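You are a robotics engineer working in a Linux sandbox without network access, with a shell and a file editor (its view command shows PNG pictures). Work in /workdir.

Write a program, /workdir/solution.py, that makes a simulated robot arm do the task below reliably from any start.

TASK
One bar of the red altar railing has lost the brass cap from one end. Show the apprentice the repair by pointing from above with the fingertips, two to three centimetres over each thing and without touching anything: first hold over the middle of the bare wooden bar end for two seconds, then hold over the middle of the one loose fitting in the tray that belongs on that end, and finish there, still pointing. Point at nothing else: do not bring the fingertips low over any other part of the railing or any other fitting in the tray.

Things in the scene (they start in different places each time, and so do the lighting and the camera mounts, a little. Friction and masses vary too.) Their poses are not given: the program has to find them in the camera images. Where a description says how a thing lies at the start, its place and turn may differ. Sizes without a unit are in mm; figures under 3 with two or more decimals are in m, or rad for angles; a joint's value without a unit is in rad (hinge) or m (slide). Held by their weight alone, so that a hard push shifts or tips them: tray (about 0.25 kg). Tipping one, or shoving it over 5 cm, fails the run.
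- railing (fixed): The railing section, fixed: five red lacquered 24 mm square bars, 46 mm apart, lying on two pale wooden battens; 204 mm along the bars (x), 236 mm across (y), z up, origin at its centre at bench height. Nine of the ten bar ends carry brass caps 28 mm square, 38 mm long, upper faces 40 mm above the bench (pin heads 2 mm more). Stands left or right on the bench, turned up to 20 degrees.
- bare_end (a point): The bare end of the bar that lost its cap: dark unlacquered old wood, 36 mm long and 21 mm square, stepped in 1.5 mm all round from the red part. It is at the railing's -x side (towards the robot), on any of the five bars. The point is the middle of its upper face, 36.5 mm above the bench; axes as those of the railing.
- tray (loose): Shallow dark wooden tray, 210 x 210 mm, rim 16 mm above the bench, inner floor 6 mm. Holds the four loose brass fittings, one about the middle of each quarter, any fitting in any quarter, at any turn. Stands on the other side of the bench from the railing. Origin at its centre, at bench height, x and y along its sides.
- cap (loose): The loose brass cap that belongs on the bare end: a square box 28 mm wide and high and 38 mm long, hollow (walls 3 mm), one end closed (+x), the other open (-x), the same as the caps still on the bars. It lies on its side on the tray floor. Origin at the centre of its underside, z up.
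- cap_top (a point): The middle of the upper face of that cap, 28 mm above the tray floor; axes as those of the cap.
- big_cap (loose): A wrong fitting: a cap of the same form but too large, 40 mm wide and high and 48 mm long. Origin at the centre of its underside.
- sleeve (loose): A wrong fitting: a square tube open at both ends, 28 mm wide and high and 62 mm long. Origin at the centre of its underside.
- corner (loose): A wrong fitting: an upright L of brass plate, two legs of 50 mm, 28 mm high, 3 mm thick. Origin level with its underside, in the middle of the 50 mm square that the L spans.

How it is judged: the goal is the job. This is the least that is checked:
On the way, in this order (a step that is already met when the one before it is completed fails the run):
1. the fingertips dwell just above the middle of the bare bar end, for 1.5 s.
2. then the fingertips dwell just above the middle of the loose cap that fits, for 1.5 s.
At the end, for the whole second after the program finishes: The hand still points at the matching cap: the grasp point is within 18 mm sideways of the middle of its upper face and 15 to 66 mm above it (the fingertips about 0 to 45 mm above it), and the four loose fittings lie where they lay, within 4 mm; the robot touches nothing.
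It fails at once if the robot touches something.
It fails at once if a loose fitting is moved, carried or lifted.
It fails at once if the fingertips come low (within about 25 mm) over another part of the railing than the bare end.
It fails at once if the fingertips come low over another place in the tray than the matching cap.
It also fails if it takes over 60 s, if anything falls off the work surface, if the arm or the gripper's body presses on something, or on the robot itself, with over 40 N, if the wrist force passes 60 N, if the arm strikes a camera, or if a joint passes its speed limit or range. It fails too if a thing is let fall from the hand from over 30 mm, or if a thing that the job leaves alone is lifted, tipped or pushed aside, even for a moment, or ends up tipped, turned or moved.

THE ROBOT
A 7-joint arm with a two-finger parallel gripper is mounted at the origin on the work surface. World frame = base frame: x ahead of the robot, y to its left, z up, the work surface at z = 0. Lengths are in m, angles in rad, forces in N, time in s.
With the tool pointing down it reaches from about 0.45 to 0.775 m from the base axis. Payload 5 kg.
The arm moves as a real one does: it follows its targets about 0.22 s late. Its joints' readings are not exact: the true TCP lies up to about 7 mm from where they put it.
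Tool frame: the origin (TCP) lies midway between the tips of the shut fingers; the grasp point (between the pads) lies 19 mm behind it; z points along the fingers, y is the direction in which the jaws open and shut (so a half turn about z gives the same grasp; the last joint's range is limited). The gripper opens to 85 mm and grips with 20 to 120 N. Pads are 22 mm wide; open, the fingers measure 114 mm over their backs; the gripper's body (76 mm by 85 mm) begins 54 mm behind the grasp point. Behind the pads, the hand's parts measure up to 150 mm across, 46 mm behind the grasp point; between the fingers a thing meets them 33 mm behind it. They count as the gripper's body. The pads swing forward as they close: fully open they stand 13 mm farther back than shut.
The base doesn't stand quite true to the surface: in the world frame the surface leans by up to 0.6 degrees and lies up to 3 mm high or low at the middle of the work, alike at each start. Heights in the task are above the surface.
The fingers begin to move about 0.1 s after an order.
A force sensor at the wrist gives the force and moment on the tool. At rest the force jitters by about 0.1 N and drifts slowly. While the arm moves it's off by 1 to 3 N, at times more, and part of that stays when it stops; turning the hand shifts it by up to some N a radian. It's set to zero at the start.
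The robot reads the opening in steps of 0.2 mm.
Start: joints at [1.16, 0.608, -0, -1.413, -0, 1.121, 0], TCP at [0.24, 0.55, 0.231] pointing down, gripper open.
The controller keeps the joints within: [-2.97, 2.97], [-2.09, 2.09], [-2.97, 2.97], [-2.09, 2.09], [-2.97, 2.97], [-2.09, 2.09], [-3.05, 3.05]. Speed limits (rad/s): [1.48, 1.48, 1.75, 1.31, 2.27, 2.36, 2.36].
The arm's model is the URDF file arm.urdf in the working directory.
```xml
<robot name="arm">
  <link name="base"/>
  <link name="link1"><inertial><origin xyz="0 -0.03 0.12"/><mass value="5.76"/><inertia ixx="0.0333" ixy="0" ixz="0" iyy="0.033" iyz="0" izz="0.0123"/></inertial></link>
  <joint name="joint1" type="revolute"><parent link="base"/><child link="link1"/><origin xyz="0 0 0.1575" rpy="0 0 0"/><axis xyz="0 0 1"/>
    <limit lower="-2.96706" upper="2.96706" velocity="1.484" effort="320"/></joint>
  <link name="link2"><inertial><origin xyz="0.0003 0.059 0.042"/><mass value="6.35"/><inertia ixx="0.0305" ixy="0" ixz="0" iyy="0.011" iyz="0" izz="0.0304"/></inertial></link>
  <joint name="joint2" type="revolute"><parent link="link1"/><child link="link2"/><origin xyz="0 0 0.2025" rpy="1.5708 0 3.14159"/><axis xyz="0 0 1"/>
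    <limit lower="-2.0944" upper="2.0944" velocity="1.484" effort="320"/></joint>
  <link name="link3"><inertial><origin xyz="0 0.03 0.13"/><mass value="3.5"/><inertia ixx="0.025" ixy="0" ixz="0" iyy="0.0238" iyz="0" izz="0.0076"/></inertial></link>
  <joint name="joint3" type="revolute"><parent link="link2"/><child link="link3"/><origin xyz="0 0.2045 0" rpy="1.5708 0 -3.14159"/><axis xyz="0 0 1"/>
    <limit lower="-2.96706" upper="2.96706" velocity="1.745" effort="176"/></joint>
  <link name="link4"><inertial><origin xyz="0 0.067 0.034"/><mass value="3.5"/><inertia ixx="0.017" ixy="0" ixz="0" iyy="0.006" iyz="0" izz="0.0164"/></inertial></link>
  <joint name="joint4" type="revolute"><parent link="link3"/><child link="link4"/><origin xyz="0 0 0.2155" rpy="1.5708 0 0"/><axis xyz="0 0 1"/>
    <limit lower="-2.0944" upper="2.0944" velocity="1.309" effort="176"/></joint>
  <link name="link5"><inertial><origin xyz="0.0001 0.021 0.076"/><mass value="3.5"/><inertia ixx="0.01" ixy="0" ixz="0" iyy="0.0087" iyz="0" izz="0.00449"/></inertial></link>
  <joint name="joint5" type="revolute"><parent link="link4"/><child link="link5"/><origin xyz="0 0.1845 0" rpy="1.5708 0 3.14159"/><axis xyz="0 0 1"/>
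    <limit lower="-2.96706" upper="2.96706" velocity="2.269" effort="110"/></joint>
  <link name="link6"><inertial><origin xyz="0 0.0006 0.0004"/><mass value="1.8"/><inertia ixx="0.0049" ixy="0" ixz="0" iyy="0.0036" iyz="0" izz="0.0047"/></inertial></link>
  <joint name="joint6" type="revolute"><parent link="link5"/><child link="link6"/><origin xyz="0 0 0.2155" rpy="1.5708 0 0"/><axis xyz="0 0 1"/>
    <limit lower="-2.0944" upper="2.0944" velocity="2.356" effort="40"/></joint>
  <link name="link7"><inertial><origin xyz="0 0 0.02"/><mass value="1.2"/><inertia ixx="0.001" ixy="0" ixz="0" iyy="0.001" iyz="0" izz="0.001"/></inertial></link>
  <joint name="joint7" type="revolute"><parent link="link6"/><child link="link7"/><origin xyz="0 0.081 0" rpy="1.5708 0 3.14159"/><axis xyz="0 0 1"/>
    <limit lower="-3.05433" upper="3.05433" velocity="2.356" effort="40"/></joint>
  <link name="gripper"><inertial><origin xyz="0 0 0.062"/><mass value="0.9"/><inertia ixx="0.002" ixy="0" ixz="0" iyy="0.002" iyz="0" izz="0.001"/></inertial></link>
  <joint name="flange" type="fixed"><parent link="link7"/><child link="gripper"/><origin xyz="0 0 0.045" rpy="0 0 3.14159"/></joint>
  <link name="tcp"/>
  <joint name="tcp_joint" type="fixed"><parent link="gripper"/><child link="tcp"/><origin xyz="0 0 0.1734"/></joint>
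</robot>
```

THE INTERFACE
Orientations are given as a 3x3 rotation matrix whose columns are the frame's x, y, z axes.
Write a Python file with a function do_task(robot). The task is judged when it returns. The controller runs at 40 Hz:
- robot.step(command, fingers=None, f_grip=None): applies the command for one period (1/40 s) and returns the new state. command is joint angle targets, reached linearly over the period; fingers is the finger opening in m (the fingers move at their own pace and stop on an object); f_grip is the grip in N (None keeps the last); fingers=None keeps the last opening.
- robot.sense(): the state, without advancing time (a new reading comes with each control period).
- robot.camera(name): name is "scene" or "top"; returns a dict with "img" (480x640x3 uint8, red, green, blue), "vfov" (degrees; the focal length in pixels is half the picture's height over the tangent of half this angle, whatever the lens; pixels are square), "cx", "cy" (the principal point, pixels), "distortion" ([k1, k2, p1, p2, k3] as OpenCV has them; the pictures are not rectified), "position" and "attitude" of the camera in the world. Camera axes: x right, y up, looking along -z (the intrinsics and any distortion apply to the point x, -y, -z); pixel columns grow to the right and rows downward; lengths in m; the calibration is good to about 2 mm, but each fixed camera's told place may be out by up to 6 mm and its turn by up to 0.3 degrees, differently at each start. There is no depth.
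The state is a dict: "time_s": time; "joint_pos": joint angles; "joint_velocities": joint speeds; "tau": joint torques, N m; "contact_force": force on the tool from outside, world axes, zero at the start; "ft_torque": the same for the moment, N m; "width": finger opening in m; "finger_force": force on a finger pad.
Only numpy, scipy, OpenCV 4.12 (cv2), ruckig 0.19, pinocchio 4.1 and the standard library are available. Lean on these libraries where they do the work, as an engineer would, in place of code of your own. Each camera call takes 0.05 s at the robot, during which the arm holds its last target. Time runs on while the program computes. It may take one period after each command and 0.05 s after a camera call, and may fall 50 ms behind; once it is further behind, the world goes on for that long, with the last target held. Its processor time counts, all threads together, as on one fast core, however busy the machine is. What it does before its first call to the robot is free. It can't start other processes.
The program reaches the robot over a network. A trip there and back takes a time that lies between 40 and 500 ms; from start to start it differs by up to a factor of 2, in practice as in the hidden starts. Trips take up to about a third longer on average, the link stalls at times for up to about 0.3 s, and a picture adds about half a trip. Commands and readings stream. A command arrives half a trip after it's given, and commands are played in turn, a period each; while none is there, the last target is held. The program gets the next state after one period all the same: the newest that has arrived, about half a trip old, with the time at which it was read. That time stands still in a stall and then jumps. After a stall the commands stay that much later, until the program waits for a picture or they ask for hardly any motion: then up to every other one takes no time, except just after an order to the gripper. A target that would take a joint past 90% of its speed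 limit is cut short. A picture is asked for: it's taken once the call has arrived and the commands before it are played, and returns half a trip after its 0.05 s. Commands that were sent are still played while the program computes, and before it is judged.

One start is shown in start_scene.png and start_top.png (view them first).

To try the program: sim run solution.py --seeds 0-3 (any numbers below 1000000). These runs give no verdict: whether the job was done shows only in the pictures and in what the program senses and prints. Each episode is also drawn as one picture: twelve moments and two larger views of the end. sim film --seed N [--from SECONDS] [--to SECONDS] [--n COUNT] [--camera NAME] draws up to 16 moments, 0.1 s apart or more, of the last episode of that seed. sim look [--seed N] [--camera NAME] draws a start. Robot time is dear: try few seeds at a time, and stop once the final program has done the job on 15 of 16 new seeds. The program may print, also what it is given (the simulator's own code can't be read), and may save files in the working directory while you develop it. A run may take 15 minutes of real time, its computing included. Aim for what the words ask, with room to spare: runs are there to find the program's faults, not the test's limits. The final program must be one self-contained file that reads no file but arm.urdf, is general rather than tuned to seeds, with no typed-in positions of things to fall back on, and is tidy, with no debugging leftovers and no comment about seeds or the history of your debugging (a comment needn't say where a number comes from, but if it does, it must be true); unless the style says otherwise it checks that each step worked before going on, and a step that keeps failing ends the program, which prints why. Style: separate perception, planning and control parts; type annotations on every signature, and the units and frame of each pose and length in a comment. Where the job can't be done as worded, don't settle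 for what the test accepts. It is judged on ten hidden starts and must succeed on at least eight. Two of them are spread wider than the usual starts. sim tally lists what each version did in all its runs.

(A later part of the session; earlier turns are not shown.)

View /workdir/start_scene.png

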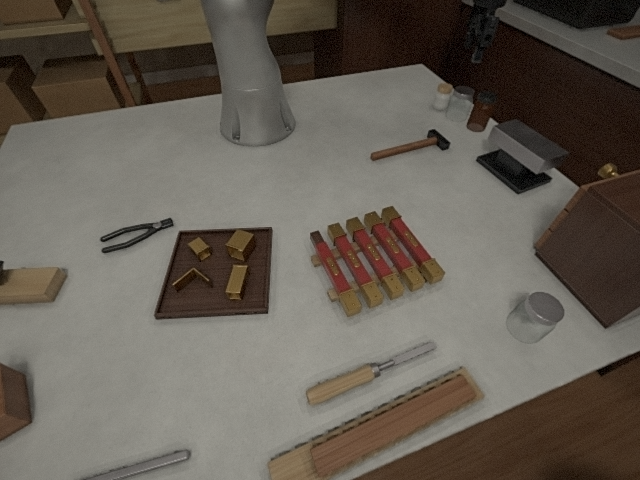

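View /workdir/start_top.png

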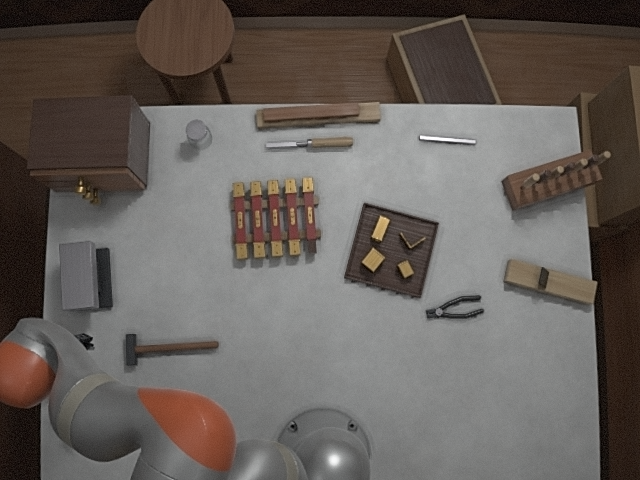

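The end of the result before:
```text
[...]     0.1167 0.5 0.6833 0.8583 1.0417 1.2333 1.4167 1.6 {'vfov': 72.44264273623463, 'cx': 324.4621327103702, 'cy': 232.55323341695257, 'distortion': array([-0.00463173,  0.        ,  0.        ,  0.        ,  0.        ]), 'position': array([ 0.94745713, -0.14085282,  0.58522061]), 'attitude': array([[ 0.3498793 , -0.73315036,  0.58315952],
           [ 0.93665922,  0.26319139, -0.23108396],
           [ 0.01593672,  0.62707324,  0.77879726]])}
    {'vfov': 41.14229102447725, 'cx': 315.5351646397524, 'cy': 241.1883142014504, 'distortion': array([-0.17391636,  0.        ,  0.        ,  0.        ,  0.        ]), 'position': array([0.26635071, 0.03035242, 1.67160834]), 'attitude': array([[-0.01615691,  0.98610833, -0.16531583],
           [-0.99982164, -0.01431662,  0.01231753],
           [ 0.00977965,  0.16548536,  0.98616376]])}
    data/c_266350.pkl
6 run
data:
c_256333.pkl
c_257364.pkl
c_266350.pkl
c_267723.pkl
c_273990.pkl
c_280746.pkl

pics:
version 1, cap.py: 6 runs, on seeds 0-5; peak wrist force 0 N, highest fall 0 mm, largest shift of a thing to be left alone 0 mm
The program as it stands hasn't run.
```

```bash
cd /workdir; cat > v1.py <<'E'
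import pickle,glob,cv2,numpy as np
fs=sorted(glob.glob('data/c_*.pkl'))
T=[];S=[];F=[]
for f in fs:
    d=pickle.load(open(f,'rb'))
    t=np.mean([c['img'] for c in d['top']],0).astype('uint8');s=np.mean([c['img'] for c in d['scene']],0).astype('uint8')
    print(np.std([c['img'] for c in d['top']],0).mean(),np.std([c['img'] for c in d['scene']],0).mean())
    T.append(cv2.resize(t[150:330,190:470],None,fx=3.5,fy=3.5,interpolation=cv2.INTER_CUBIC));S.append(cv2.resize(s[160:380,100:490],None,fx=2.5,fy=2.5,interpolation=cv2.INTER_CUBIC))
    F.append(np.hstack([t,s]))
for n,L in (('T',T),('S',S),('F',F)):
    cv2.imwrite(n+'.png',np.vstack([np.hstack(L[i:i+2]) for i in (0,2,4)])[...,::-1])
E
python3 v1.py; sim look --seed 7; ls pics
```

View /workdir/T.png

View /workdir/S.png

View /workdir/F.png

```text
1.9635995031085258 2.136130383336693
2.005729835932161 2.139258720785833
2.1880442390901895 2.2881456402047267
2.211622677447626 2.2339020678020347
2.000220024727494 2.2071267826637206
2.040204762927766 2.0984347039754816
picture: /workdir/pics/look_1.png
look_1.png
```

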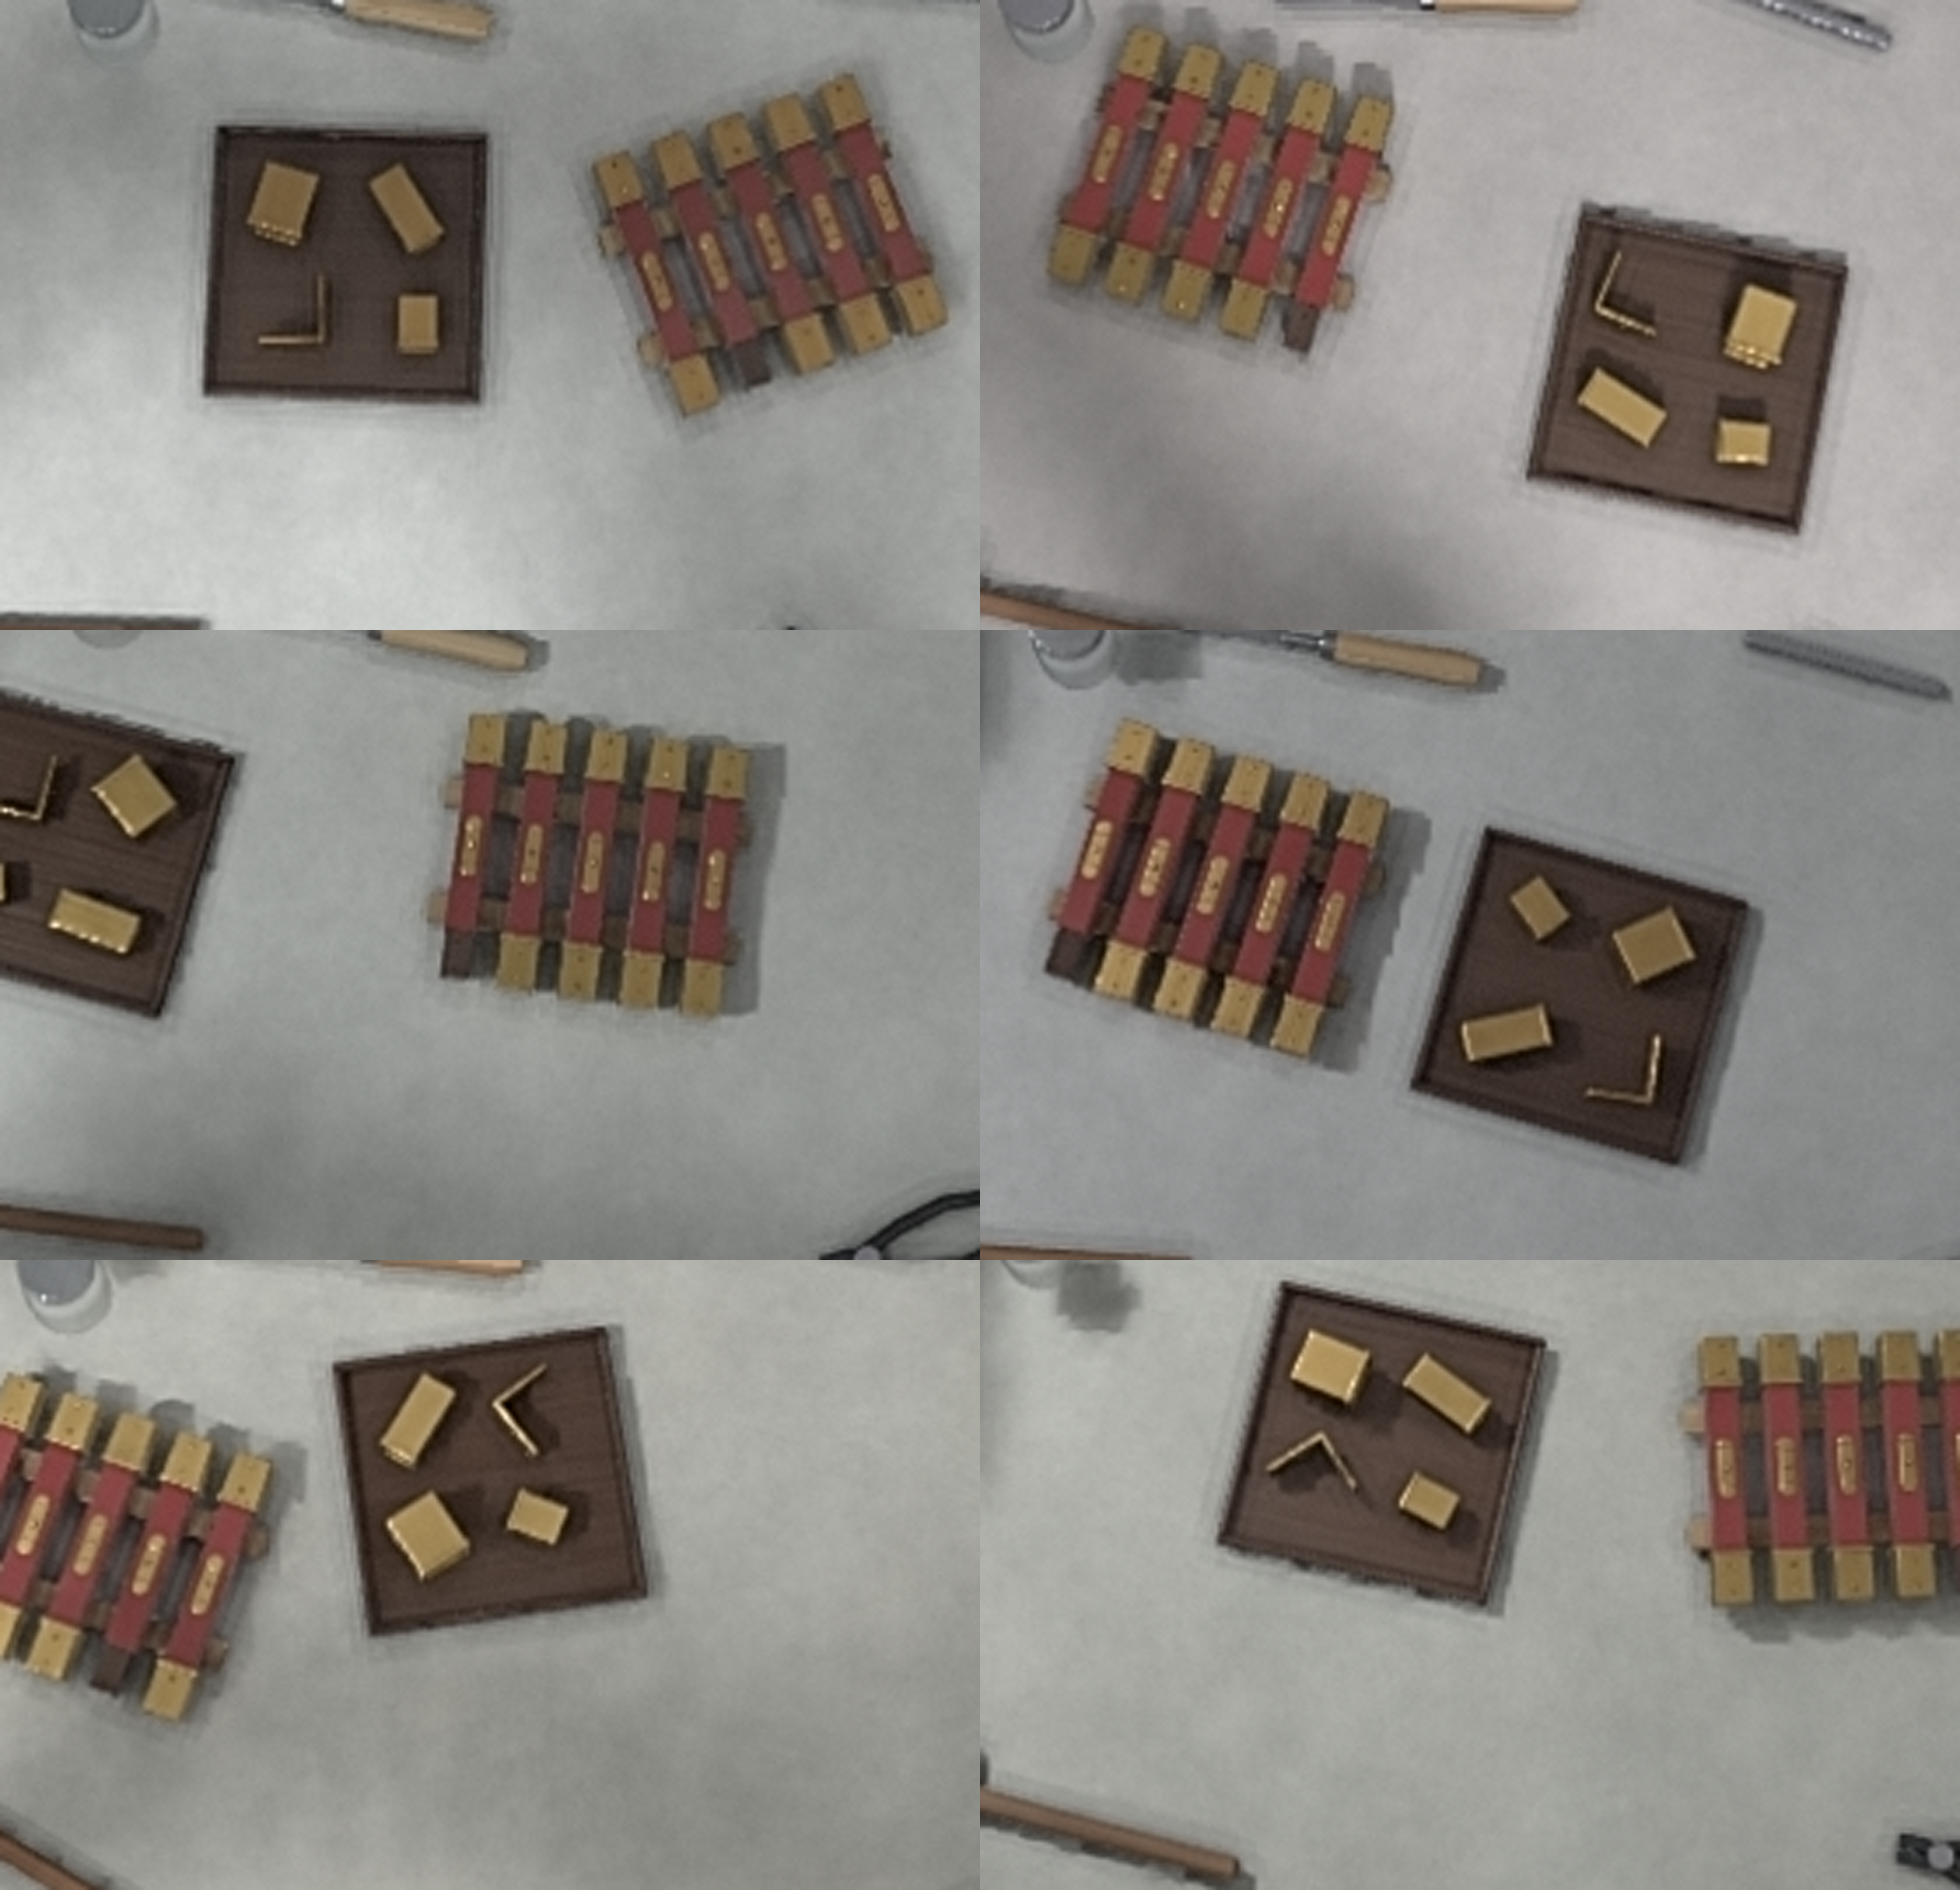

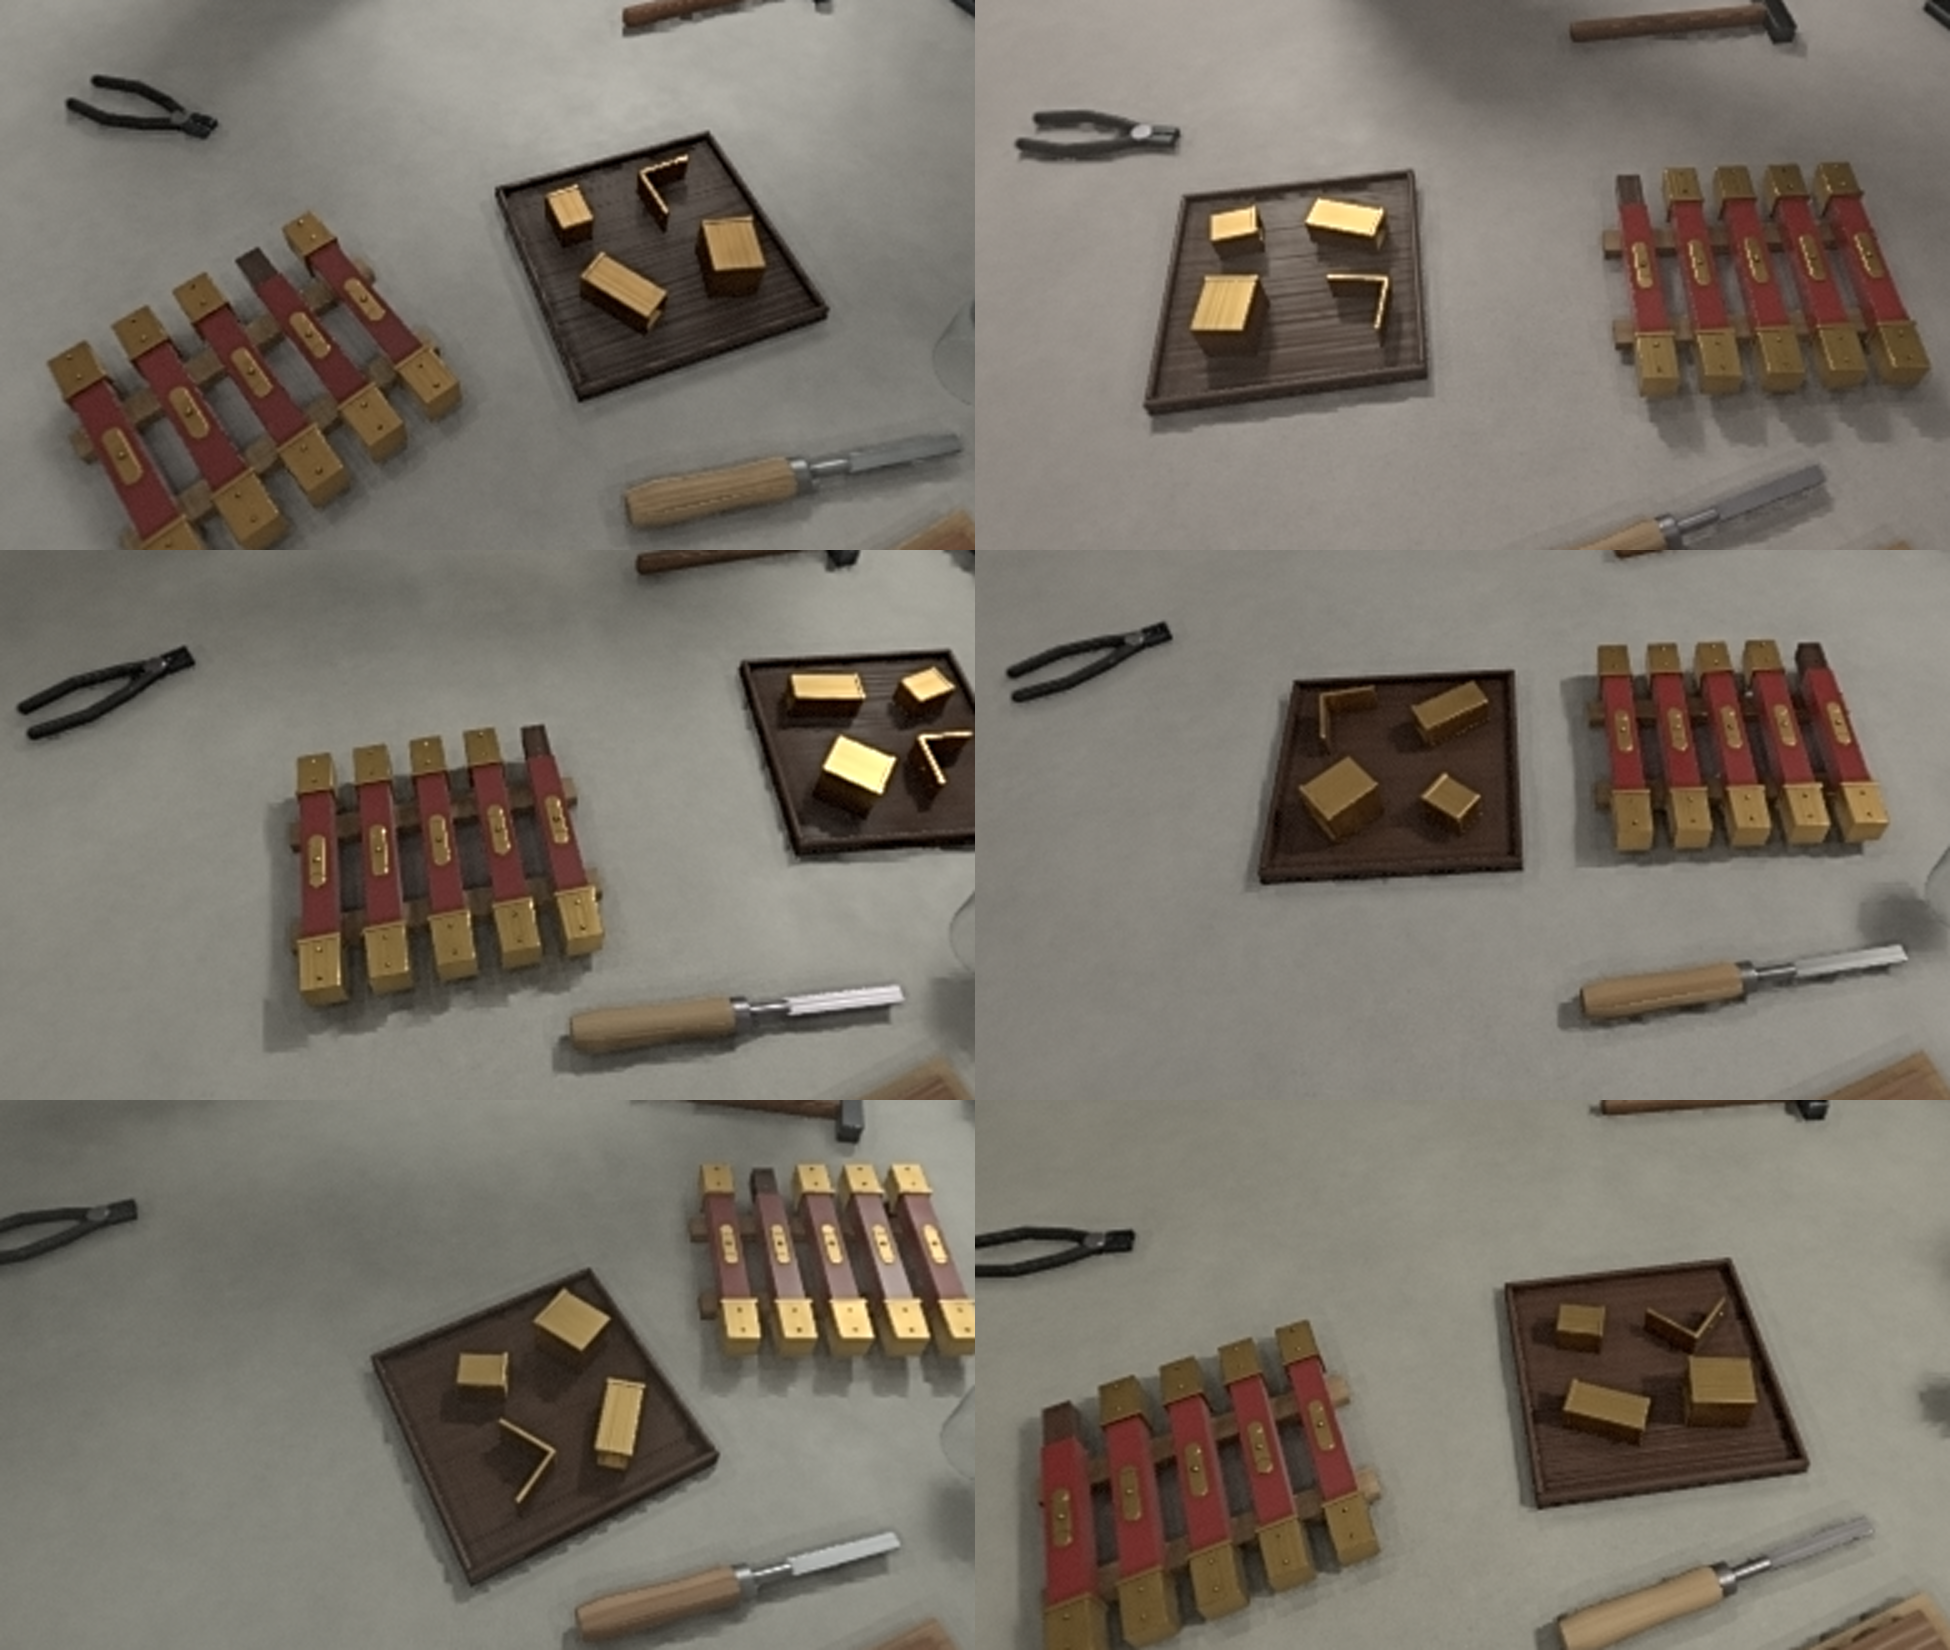

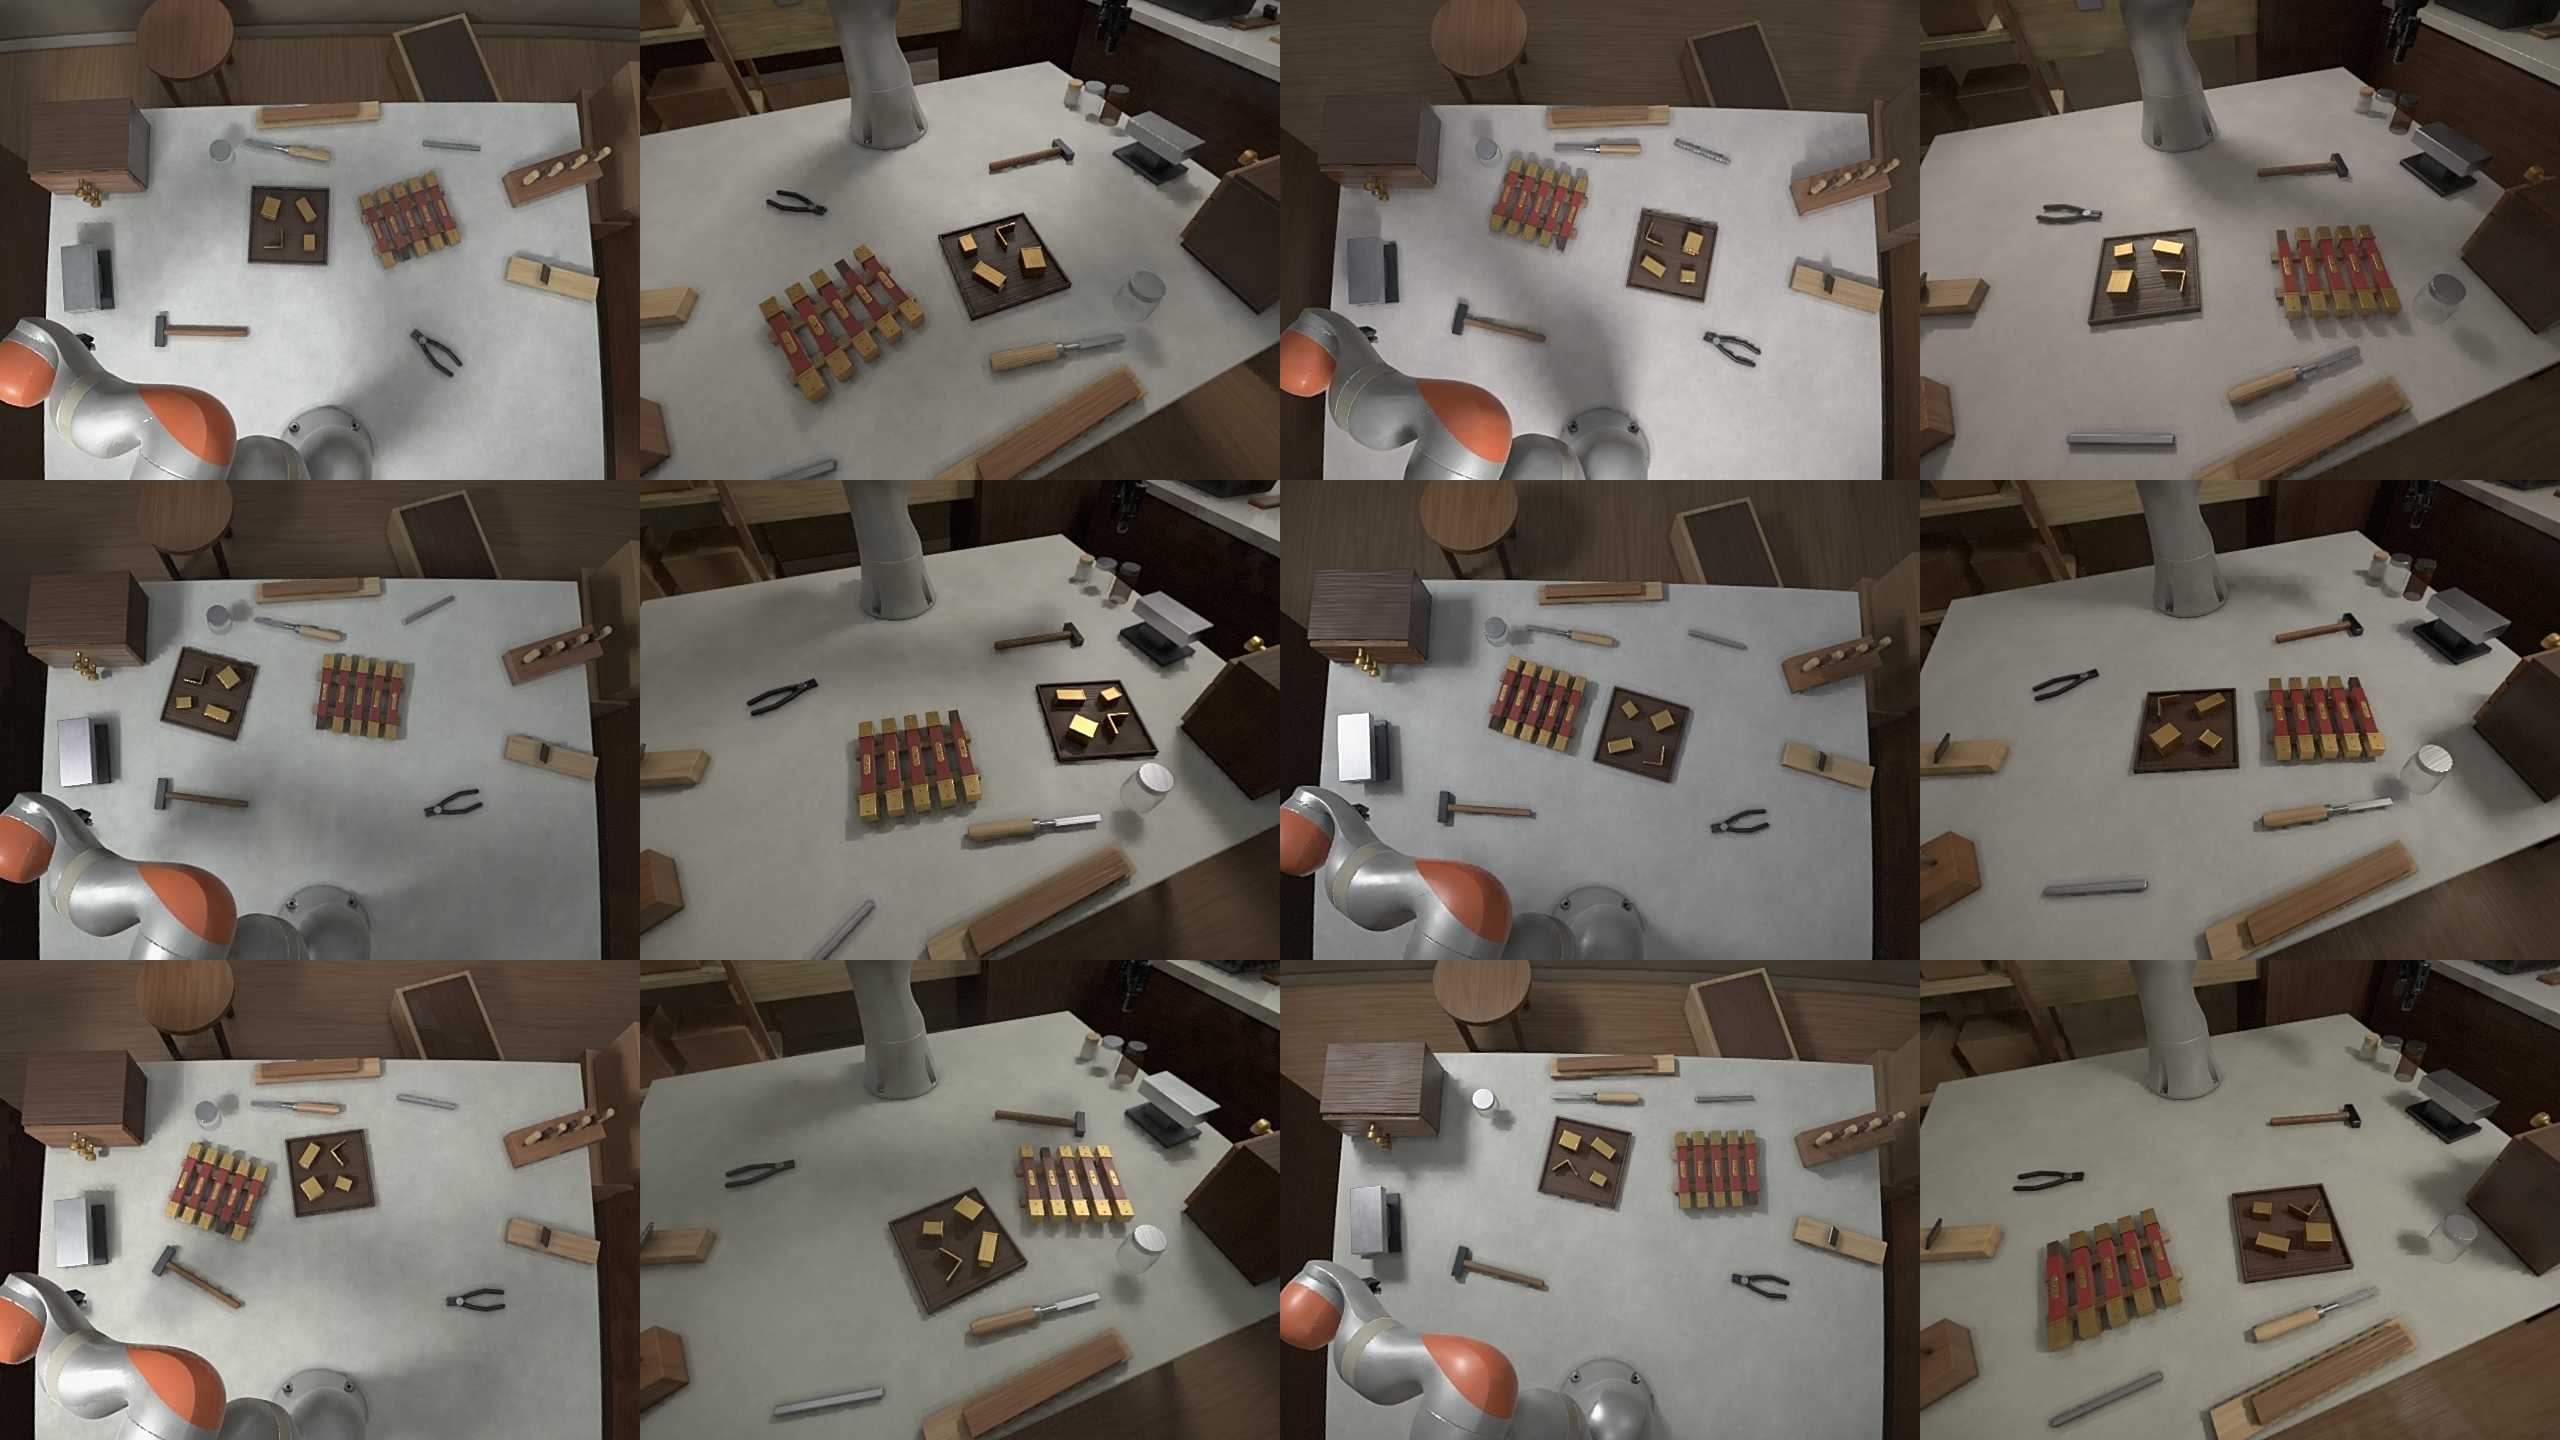

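```bash
cd /workdir; cat > probe.py <<'E'
import numpy as np, pickle, pinocchio as pin
from scipy.spatial.transform import Rotation as Ro
m=pin.buildModelFromUrdf('arm.urdf');d=m.createData();F=m.getFrameId('tcp')
def fk(q):
    pin.framesForwardKinematics(m,d,q);return d.oMf[F].copy()
def ik(T,q):
    for i in range(30):
        e=pin.log6(fk(q).actInv(T)).vector
        if np.linalg.norm(e)<1e-6:break
        J=pin.computeFrameJacobian(m,d,q,F);J[:,2]=0
        q=q+J.T@np.linalg.solve(J@J.T+1e-6*np.eye(6),e)
    return q
def u(v):return v/np.linalg.norm(v)
def pose(p,tilt,cams):
    p=np.array(p);t=u(np.array([-p[1],p[0],0]))
    z=-(np.cos(tilt)*np.array([0,0,1])+np.sin(tilt)*t)
    x=-u(sum(u((c-p)-z*((c-p)@z)) for c in cams))
    return pin.SE3(np.column_stack([x,np.cross(z,x),z]),p)
def do_task(robot):
    q=robot.sense()['joint_pos'];print(fk(q))
    shot=lambda:{n:[robot.camera(n) for _ in range(2)] for n in('scene','top')}
    out=[(q,shot())];S=out[0][1]['scene'][0]['position'];C=out[0][1]['top'][0]['position']
    for T in [pose([.45,.2,.2],0,[S]),pose([.45,.15,.12],.6,[S,C]),pose([.45,.15,.12],0,[S]),pose([.48,0,.12],.6,[S,C]),pose([.48,0,.12],0,[S]),pose([.48,0,.12],-.6,[S,C]),pose([.45,-.15,.12],-.6,[S,C]),pose([.45,-.15,.12],0,[S]),pose([.66,-.15,.1],0,[S]),pose([.66,.15,.1],0,[S])]:
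        A=fk(q);w=pin.log3(A.rotation.T@T.rotation)
        for s in np.linspace(0,1,90):
            s=s**3*(10-15*s+6*s*s)
            q=ik(pin.SE3(A.rotation@pin.exp3(w*s),A.translation*(1-s)+T.translation*s),q);robot.step(q,fingers=0.)
        E=[]
        for i in range(32):
            st=robot.step(q);E.append(np.linalg.norm(fk(st['joint_pos']).translation-T.translation)*1e3)
        print(q.round(2),np.round(E[::4],2),st['width'],st['contact_force'].round(1))
        sh=shot();out.append((robot.sense()['joint_pos'],sh))
    pickle.dump(out,open('data/p_%d.pkl'%int(C[0]*1e6),'wb'))
E
sim run probe.py --seeds 6; cat > v2.py <<'E'
import pickle,glob,cv2,numpy as np
from probe import *
def proj(c,P):
    R=np.diag([1,-1,-1.])@c['attitude'].T;f=240/np.tan(np.radians(c['vfov']/2))
    return cv2.projectPoints(np.array(P,float),cv2.Rodrigues(R)[0],-R@c['position'],np.array([[f,0,c['cx']],[0,f,c['cy']],[0,0,1]]),c['distortion'])[0][:,0]
o=pickle.load(open(glob.glob('data/p_*')[0],'rb'))
rows=[]
for n,h in(('scene',32),('top',24)):
    L=[]
    for q,s in o[1:]:
        im=np.mean([c['img'] for c in s[n]],0);im=(255*(im/255)**.6).astype('uint8');T=fk(q)
        p=proj(s[n][0],[T.translation])[0];k=192/h
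        w=cv2.warpAffine(im,np.array([[k,0,192-k*p[0]],[0,k,220-k*p[1]]]),(384,384),flags=cv2.INTER_CUBIC);cv2.circle(w,(192,220),3,(255,0,0),-1);L.append(w)
    rows+=[np.hstack(L[:5]),np.hstack(L[5:])]
cv2.imwrite('T.png',np.vstack(rows)[...,::-1])
E
python3 v2.py
```

View /workdir/T.png

```text
seed 6: ran (44.17 s, 0.07 s of it while the program computed)
  peaks (forces smoothed over 0.04 s; joint_speed as a share of its limit): {'wrist_N': 1.51, 'joint_speed': 0.75}
  printed:
      R =
        0.399338     0.916804  1.42604e-06
        0.916804    -0.399338 -2.13417e-05
    -1.89967e-05  9.82995e-06           -1
      p = 0.239606 0.550061 0.231323
    
    [ 0.42  0.43  0.   -1.79 -0.    0.92 -2.13] [31.32 18.23  9.44  4.32  1.7   0.81  0.3   0.12] 0.0 [-4.7 -1.2 -0.1]
    [ 0.66  0.68  0.   -1.82 -0.69  0.99 -0.91] [3.91 1.87 0.79 0.37 0.13 0.08 0.04 0.01] 0.0 [-2.9 -1.5 -1.6]
    [ 0.32  0.53  0.   -1.9  -0.    0.71 -2.3 ] [0.41 0.25 0.15 0.08 0.05 0.03 0.03 0.01] 0.0 [-4.9 -1.5  0.2]
    [ 0.34  0.69  0.   -1.8  -0.69  1.   -1.09] [15.93  9.5   5.88  2.97  1.24  0.53  0.24  0.08] 0.0 [-2.9 -1.3 -1.6]
    [-0.    0.54  0.   -1.88 -0.    0.72 -2.86] [0.33 0.17 0.1  0.08 0.02 0.02 0.01 0.02] 0.0 [-5.2 -2.3  0.2]
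    [-0.34  0.69  0.   -1.8   0.69  1.   -5.01] [7.89 7.97 7.91 7.72 7.46 7.07 6.66 6.24] 0.0 [-4.1 -0.2  1.5]
    [-0.66  0.68  0.   -1.82  0.69  0.99 -5.22] [80.54 72.92 65.8  59.69 54.1  49.03 45.17 40.23] 0.0 [-3.1  0.6  1.8]
    [-0.32  0.53  0.   -1.9  -0.    0.71 -3.49] [8.63 6.75 4.97 3.44 2.34 1.5  0.88 0.58] 0.0 [-4.9 -1.8  0. ]
    [-0.22  0.93  0.   -1.2  -0.    1.01 -3.42] [36.23 15.09 10.35  8.01  5.29  3.32  1.99  1.3 ] 0.0 [-5.1 -2.4 -0. ]
    [ 0.22  0.93  0.   -1.2  -0.    1.01 -2.13] [12.04  5.72  2.83  1.12  0.46  0.2   0.06  0.04] 0.0 [-4.1 -0.9 -0. ]
seed 6 drawn, picture: /workdir/pics/film_7_6.png
1 run
```

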